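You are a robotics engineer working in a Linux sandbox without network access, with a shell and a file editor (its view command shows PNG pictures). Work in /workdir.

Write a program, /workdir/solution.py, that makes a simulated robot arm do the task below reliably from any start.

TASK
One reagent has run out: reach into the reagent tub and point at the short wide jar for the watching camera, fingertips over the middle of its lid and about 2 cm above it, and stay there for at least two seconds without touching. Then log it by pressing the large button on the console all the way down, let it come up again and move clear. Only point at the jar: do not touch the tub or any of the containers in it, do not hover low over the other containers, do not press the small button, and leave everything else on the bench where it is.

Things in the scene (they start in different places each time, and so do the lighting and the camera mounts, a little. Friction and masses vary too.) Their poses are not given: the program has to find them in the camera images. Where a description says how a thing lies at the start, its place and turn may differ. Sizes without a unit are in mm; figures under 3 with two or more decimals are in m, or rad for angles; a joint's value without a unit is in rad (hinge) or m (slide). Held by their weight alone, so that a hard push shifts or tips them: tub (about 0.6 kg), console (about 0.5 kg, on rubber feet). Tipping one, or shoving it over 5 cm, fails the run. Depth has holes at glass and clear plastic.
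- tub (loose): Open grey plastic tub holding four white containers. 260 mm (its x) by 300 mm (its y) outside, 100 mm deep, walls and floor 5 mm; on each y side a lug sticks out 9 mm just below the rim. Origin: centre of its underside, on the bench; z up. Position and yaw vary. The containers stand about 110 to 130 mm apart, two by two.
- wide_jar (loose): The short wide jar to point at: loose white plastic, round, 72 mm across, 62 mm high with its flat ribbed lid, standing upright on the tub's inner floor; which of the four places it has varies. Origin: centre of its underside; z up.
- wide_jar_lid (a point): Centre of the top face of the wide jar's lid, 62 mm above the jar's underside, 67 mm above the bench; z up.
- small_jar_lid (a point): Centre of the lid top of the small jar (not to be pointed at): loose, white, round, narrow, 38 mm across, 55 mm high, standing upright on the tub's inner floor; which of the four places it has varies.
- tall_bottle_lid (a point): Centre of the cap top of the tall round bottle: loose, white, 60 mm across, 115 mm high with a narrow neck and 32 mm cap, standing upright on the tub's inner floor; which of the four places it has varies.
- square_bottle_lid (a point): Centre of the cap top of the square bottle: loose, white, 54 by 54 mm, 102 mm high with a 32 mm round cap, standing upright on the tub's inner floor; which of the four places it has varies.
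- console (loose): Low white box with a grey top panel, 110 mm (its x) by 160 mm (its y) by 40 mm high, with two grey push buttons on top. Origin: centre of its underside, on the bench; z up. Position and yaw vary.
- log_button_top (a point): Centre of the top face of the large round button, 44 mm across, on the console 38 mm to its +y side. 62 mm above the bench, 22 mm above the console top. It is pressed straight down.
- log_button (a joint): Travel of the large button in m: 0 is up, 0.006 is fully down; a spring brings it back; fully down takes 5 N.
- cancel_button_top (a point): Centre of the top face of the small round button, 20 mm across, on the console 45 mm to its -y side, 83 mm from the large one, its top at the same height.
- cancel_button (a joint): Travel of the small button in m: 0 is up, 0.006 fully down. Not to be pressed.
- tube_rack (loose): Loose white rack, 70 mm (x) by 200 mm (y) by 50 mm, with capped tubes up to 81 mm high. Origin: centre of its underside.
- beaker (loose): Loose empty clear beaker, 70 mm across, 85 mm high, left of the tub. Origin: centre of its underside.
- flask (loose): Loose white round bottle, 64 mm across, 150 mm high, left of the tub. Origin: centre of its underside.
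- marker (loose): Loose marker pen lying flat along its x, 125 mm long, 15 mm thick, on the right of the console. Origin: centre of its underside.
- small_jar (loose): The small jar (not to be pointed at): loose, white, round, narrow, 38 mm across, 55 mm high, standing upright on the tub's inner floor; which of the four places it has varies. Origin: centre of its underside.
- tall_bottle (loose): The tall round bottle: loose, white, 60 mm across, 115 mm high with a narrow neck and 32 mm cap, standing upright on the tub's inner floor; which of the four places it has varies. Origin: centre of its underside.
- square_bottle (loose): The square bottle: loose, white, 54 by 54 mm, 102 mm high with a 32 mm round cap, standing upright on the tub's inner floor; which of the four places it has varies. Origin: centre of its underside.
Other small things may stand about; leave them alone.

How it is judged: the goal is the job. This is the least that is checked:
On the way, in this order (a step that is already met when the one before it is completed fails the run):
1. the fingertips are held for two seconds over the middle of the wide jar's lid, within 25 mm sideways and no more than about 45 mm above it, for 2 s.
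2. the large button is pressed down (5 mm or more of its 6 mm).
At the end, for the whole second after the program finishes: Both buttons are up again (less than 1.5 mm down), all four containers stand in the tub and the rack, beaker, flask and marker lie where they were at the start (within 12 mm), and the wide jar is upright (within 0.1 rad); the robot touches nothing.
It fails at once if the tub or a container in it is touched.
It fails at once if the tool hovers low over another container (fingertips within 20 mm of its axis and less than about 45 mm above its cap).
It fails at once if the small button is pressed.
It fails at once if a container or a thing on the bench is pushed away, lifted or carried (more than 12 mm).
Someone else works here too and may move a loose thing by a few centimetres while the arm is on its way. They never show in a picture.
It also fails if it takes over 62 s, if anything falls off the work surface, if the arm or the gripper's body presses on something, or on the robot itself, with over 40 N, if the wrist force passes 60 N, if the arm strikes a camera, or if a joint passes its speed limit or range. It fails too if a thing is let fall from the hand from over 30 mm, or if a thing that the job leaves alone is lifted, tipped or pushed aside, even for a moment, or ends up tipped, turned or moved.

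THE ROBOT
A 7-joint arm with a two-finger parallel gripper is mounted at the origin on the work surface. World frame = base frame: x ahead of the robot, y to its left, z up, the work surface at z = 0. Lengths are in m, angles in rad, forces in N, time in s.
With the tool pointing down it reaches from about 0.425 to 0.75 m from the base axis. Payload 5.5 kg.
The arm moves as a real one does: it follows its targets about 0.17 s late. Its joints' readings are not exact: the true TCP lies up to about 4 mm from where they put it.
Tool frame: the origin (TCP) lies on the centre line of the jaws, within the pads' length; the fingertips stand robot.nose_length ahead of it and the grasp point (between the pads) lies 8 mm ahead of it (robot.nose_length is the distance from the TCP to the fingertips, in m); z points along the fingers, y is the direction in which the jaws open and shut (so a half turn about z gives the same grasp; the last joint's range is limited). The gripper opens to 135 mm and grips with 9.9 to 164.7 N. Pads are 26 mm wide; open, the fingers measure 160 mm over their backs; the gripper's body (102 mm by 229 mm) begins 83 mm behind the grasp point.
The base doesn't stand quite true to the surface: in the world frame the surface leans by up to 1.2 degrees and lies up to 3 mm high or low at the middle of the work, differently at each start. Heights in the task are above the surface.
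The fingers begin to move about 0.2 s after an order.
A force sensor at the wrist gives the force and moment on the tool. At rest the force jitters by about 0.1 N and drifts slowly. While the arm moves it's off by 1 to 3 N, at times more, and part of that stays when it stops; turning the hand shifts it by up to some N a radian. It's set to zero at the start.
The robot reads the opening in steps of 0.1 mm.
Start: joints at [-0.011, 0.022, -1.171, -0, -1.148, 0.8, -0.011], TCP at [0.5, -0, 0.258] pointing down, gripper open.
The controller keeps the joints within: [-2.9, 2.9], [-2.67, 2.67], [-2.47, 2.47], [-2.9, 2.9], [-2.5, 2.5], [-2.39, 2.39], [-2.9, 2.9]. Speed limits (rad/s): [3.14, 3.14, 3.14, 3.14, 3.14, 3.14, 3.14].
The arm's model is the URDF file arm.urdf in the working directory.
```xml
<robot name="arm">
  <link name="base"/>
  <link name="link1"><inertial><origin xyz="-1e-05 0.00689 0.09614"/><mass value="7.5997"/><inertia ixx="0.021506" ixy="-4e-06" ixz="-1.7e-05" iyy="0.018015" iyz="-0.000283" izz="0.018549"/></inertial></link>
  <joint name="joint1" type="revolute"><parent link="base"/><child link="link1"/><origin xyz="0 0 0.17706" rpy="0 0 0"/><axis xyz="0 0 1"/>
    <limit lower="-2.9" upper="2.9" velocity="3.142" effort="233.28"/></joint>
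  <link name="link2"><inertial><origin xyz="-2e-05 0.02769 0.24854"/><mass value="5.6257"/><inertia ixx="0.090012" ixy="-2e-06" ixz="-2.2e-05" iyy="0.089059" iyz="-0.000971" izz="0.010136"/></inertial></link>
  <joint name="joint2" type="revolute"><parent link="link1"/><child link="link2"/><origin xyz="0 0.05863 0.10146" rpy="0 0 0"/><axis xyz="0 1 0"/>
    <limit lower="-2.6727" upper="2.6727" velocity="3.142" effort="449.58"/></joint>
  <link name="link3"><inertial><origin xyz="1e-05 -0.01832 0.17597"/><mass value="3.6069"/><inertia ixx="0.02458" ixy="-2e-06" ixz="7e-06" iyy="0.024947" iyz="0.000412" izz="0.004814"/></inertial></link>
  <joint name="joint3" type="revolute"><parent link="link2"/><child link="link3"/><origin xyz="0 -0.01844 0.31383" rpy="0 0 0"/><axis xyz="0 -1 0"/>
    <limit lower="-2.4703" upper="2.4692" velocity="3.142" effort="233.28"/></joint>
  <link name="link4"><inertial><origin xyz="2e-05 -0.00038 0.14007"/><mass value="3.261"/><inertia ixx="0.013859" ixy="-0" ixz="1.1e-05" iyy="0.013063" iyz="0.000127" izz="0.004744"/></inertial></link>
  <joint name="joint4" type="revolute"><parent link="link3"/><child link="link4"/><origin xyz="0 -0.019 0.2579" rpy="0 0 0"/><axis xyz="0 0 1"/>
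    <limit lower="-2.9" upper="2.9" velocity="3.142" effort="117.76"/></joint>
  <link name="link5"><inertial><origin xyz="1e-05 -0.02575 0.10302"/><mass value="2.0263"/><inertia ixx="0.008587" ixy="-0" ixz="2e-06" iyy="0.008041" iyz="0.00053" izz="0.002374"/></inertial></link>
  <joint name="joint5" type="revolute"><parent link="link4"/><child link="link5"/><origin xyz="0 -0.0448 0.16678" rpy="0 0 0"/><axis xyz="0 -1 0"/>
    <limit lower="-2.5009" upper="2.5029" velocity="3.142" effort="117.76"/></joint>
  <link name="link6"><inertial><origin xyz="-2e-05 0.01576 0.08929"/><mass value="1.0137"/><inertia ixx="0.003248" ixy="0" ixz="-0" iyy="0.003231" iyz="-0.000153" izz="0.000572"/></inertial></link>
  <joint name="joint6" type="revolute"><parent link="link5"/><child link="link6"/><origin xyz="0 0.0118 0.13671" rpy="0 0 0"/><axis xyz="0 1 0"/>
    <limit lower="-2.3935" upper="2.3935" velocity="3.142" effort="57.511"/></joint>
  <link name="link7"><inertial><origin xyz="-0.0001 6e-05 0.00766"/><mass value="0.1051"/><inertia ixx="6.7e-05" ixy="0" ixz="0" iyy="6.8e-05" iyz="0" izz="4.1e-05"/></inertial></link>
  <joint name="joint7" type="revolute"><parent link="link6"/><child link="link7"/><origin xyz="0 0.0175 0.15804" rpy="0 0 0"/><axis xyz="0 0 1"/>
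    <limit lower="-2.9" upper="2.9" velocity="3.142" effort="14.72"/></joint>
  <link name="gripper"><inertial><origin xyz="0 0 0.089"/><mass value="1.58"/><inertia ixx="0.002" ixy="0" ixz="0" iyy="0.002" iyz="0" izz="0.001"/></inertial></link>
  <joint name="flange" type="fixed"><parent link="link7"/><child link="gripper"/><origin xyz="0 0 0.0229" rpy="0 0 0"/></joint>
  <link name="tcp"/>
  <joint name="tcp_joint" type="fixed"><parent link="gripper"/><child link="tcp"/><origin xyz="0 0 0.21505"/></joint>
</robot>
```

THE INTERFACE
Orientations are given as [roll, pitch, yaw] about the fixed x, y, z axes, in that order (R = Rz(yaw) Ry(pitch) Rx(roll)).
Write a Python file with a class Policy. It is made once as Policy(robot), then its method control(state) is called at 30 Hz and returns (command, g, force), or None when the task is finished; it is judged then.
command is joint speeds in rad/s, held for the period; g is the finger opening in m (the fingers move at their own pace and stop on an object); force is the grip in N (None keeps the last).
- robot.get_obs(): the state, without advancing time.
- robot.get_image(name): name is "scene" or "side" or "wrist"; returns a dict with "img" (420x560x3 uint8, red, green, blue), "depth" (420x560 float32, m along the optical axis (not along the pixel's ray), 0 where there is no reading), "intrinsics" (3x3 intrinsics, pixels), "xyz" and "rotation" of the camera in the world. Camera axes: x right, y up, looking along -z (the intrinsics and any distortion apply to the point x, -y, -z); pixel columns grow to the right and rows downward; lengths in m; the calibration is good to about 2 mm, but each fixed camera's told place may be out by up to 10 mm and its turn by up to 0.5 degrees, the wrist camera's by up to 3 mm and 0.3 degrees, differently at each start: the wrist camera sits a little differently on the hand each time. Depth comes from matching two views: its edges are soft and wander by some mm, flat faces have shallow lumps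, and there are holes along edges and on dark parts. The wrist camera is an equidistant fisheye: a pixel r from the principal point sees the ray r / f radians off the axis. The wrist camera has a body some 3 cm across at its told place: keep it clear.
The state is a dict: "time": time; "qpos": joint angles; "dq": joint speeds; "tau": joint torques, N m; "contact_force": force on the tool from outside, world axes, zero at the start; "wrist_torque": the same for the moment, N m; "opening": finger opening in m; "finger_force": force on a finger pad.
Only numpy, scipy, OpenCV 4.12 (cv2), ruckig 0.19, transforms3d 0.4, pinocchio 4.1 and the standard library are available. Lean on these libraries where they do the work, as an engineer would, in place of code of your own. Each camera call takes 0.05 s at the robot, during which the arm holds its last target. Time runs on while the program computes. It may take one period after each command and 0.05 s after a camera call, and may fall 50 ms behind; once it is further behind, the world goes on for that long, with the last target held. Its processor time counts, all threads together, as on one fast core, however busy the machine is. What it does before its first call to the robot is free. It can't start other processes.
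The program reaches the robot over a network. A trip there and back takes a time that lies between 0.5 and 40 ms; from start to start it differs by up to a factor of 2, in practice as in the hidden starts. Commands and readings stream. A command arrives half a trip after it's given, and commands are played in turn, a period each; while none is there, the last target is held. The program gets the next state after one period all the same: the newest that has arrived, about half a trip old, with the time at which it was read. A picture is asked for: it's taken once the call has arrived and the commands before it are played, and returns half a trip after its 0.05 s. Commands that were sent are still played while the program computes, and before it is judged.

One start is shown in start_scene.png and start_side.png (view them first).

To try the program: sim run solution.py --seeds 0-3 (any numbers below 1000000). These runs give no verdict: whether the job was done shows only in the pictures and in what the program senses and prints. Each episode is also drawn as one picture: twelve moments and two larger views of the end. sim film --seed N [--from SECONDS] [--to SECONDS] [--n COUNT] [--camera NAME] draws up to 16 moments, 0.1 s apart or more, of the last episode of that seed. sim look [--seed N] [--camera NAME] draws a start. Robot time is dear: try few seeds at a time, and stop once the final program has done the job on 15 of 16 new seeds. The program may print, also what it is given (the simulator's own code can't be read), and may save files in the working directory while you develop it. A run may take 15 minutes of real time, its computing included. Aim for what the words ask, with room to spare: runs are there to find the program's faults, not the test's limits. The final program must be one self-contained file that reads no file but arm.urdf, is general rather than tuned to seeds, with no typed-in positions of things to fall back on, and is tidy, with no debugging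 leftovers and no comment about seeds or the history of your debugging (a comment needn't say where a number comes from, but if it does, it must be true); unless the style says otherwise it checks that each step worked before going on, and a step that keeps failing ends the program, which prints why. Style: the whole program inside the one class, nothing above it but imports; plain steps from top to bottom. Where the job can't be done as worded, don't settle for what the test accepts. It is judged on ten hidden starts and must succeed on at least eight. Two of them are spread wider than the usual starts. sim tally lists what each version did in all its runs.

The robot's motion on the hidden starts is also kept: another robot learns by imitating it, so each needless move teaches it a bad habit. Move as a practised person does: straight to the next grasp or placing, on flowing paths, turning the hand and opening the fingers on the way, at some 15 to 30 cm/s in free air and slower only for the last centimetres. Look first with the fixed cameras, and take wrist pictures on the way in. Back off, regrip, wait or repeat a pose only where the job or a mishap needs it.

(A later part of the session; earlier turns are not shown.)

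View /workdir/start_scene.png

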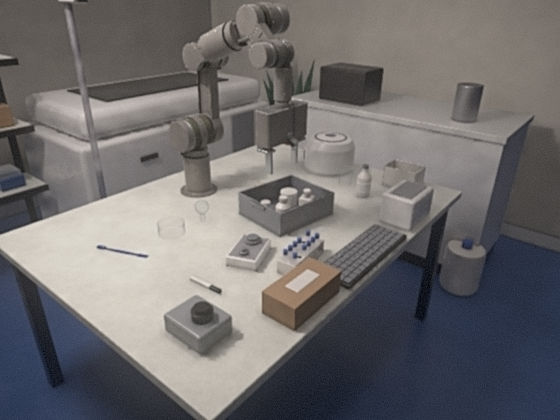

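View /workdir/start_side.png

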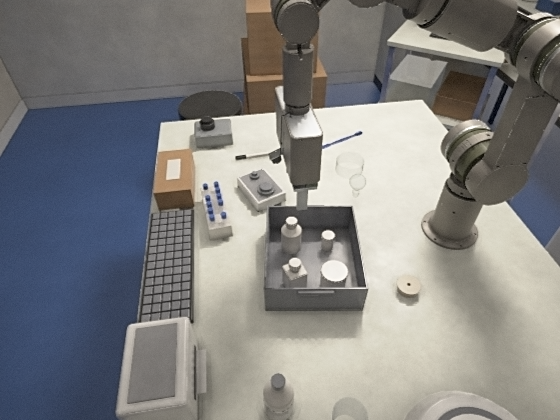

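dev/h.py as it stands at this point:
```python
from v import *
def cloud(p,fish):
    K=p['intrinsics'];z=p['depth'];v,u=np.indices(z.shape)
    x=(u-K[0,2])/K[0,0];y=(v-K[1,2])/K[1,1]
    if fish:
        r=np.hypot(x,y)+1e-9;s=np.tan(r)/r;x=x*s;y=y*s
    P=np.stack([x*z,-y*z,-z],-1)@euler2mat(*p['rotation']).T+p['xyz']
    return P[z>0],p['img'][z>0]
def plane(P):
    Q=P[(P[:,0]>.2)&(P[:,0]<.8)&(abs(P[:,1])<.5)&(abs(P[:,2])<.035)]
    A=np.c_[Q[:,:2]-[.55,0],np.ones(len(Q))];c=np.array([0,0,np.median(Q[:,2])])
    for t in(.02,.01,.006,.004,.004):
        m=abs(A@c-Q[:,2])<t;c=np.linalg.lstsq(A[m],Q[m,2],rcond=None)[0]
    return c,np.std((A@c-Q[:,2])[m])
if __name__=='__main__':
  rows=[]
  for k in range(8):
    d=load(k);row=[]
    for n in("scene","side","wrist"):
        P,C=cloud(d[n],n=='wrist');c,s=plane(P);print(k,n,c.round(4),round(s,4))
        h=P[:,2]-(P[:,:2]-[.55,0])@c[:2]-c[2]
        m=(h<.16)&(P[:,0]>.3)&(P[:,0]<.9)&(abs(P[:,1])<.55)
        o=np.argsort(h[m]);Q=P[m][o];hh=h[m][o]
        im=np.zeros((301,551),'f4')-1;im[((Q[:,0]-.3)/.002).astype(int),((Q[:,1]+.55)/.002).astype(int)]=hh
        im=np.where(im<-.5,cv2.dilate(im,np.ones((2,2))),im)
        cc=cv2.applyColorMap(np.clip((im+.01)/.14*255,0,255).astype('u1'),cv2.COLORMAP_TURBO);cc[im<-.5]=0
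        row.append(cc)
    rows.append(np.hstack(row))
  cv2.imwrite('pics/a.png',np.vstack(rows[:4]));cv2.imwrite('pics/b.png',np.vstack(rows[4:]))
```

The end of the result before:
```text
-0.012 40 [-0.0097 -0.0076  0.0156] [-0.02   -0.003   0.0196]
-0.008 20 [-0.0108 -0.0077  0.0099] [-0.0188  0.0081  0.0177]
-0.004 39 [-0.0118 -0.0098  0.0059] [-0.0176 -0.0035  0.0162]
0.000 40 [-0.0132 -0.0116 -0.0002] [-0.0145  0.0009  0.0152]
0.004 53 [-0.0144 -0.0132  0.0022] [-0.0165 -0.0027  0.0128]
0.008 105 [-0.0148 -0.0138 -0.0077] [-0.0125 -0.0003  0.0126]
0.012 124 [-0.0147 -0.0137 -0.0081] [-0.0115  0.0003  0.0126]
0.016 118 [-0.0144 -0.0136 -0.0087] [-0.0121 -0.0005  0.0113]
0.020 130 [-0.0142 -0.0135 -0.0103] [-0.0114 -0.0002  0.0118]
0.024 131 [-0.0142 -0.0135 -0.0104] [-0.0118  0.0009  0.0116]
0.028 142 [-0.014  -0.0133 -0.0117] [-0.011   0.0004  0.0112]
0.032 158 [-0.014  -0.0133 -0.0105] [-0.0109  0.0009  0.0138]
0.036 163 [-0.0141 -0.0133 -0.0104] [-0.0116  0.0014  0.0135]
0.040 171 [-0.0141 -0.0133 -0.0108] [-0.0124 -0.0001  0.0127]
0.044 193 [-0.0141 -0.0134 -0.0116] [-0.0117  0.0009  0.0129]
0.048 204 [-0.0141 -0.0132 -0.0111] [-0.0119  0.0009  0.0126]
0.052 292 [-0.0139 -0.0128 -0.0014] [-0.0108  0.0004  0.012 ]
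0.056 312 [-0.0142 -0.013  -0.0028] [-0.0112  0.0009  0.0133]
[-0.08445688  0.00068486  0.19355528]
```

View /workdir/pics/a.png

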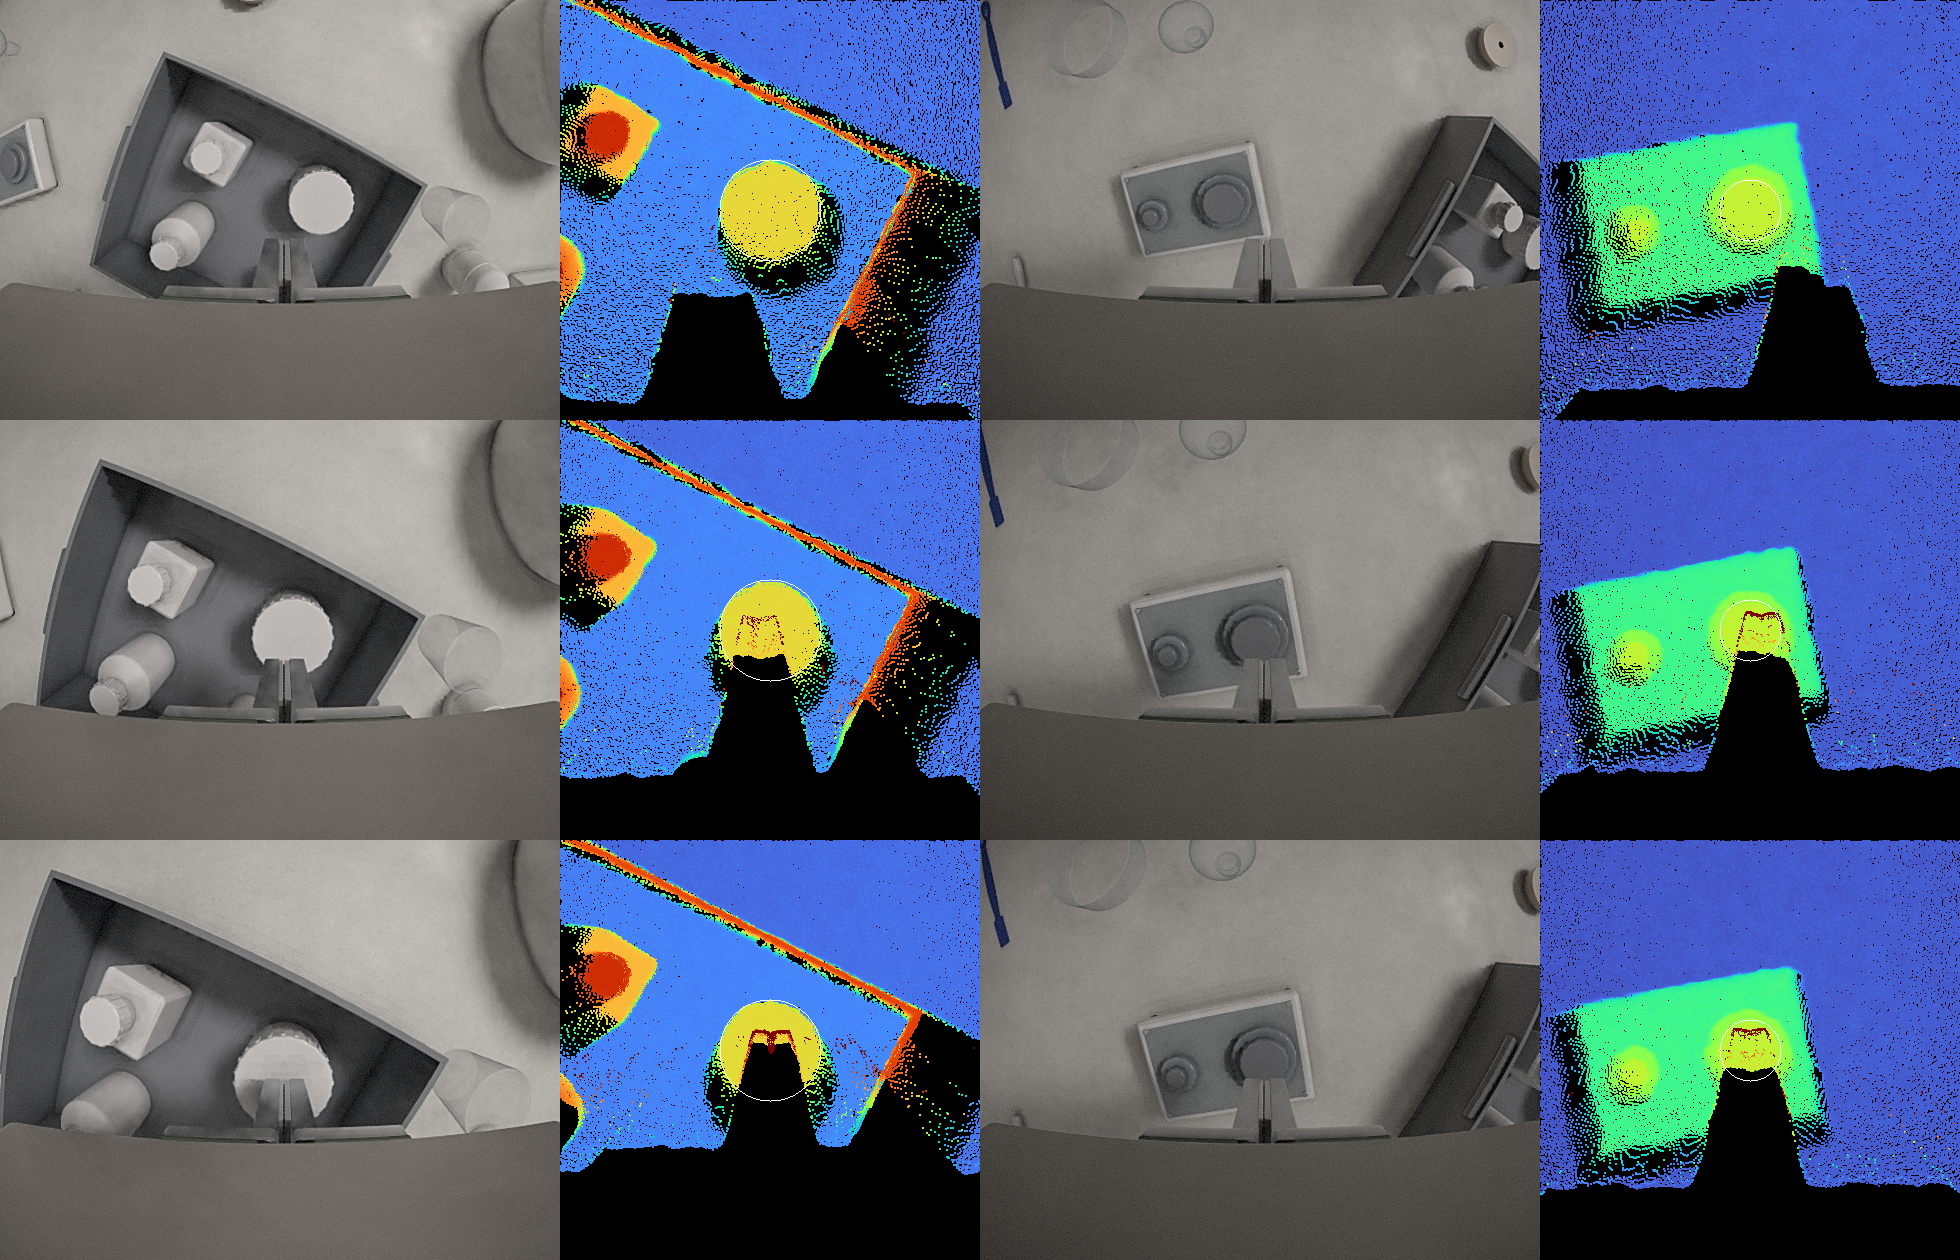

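```bash
cd /workdir; cat > dev/p.py <<'E'
import pickle,numpy as np
from h import *
log,pics,seen=pickle.load(open('/workdir/logs/0.pkl','rb'))
W=[p for p in pics if p[0]=='wrist']
for i in(0,-4,-3,-2):
    P,_=cloud(W[i][2],True);c,_=plane(P);h=P[:,2]-(P[:,:2]-[.55,0])@c[:2]-c[2];r=np.hypot(*(P[:,:2]-seen[i][3][:2]).T)
    print([round(1e3*np.median(h[(r>a)&(r<a+.003)&(h<.075)]),1) for a in np.arange(0,.045,.003)])
d=load(0)
for n in('scene','side'):
  P,_=cloud(d[n],0);c,_=plane(P);h=P[:,2]-(P[:,:2]-[.55,0])@c[:2]-c[2]
  m=(P[:,1]>.38)&(P[:,1]<.8)&(P[:,0]>0)&(P[:,0]<.5)&(h>.06);print(n,P[m].min(0),P[m].max(0),np.percentile(h[m],99))
  m=(P[:,1]>.2)&(P[:,1]<.55)&(P[:,0]>.74)&(P[:,0]<1)&(h>.11);print(n,P[m].min(0),P[m].max(0),np.percentile(h[m],99))
E
python3 dev/p.py | sed 's/np.float64//g'
```

```text
[(62.2), (61.7), (61.6), (61.5), (61.5), (61.3), (59.7), (54.0), (51.4), (48.0), (41.9), (40.4), (40.3), (40.3), (39.5)]
[(61.4), (61.7), (61.6), (61.5), (61.5), (61.3), (59.9), (53.6), (51.6), (48.9), (41.7), (40.4), (40.2), (39.8), (39.4)]
[(61.5), (61.6), (61.6), (61.6), (61.5), (61.4), (60.3), (54.9), (51.8), (49.8), (42.9), (40.6), (40.3), (40.1), (40.0)]
[(61.8), (61.8), (61.9), (61.9), (61.9), (61.8), (59.7), (53.0), (51.9), (46.9), (41.1), (40.6), (40.4), (40.5), (40.5)]
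scene [0.00200691 0.38256213 0.09383324] [0.48024945 0.78757479 0.6955065 ] 0.22482200370702732
scene [0.7847497  0.24436333 0.13794569] [0.93813278 0.48052411 0.16909473] 0.1393046915416451
side [0.22431957 0.3802408  0.06013495] [0.46796698 0.55253367 0.17490245] 0.1696314031845353
side [0.78591159 0.25397883 0.10497099] [0.92799223 0.4613687  0.13560883] 0.13705887203641628
```

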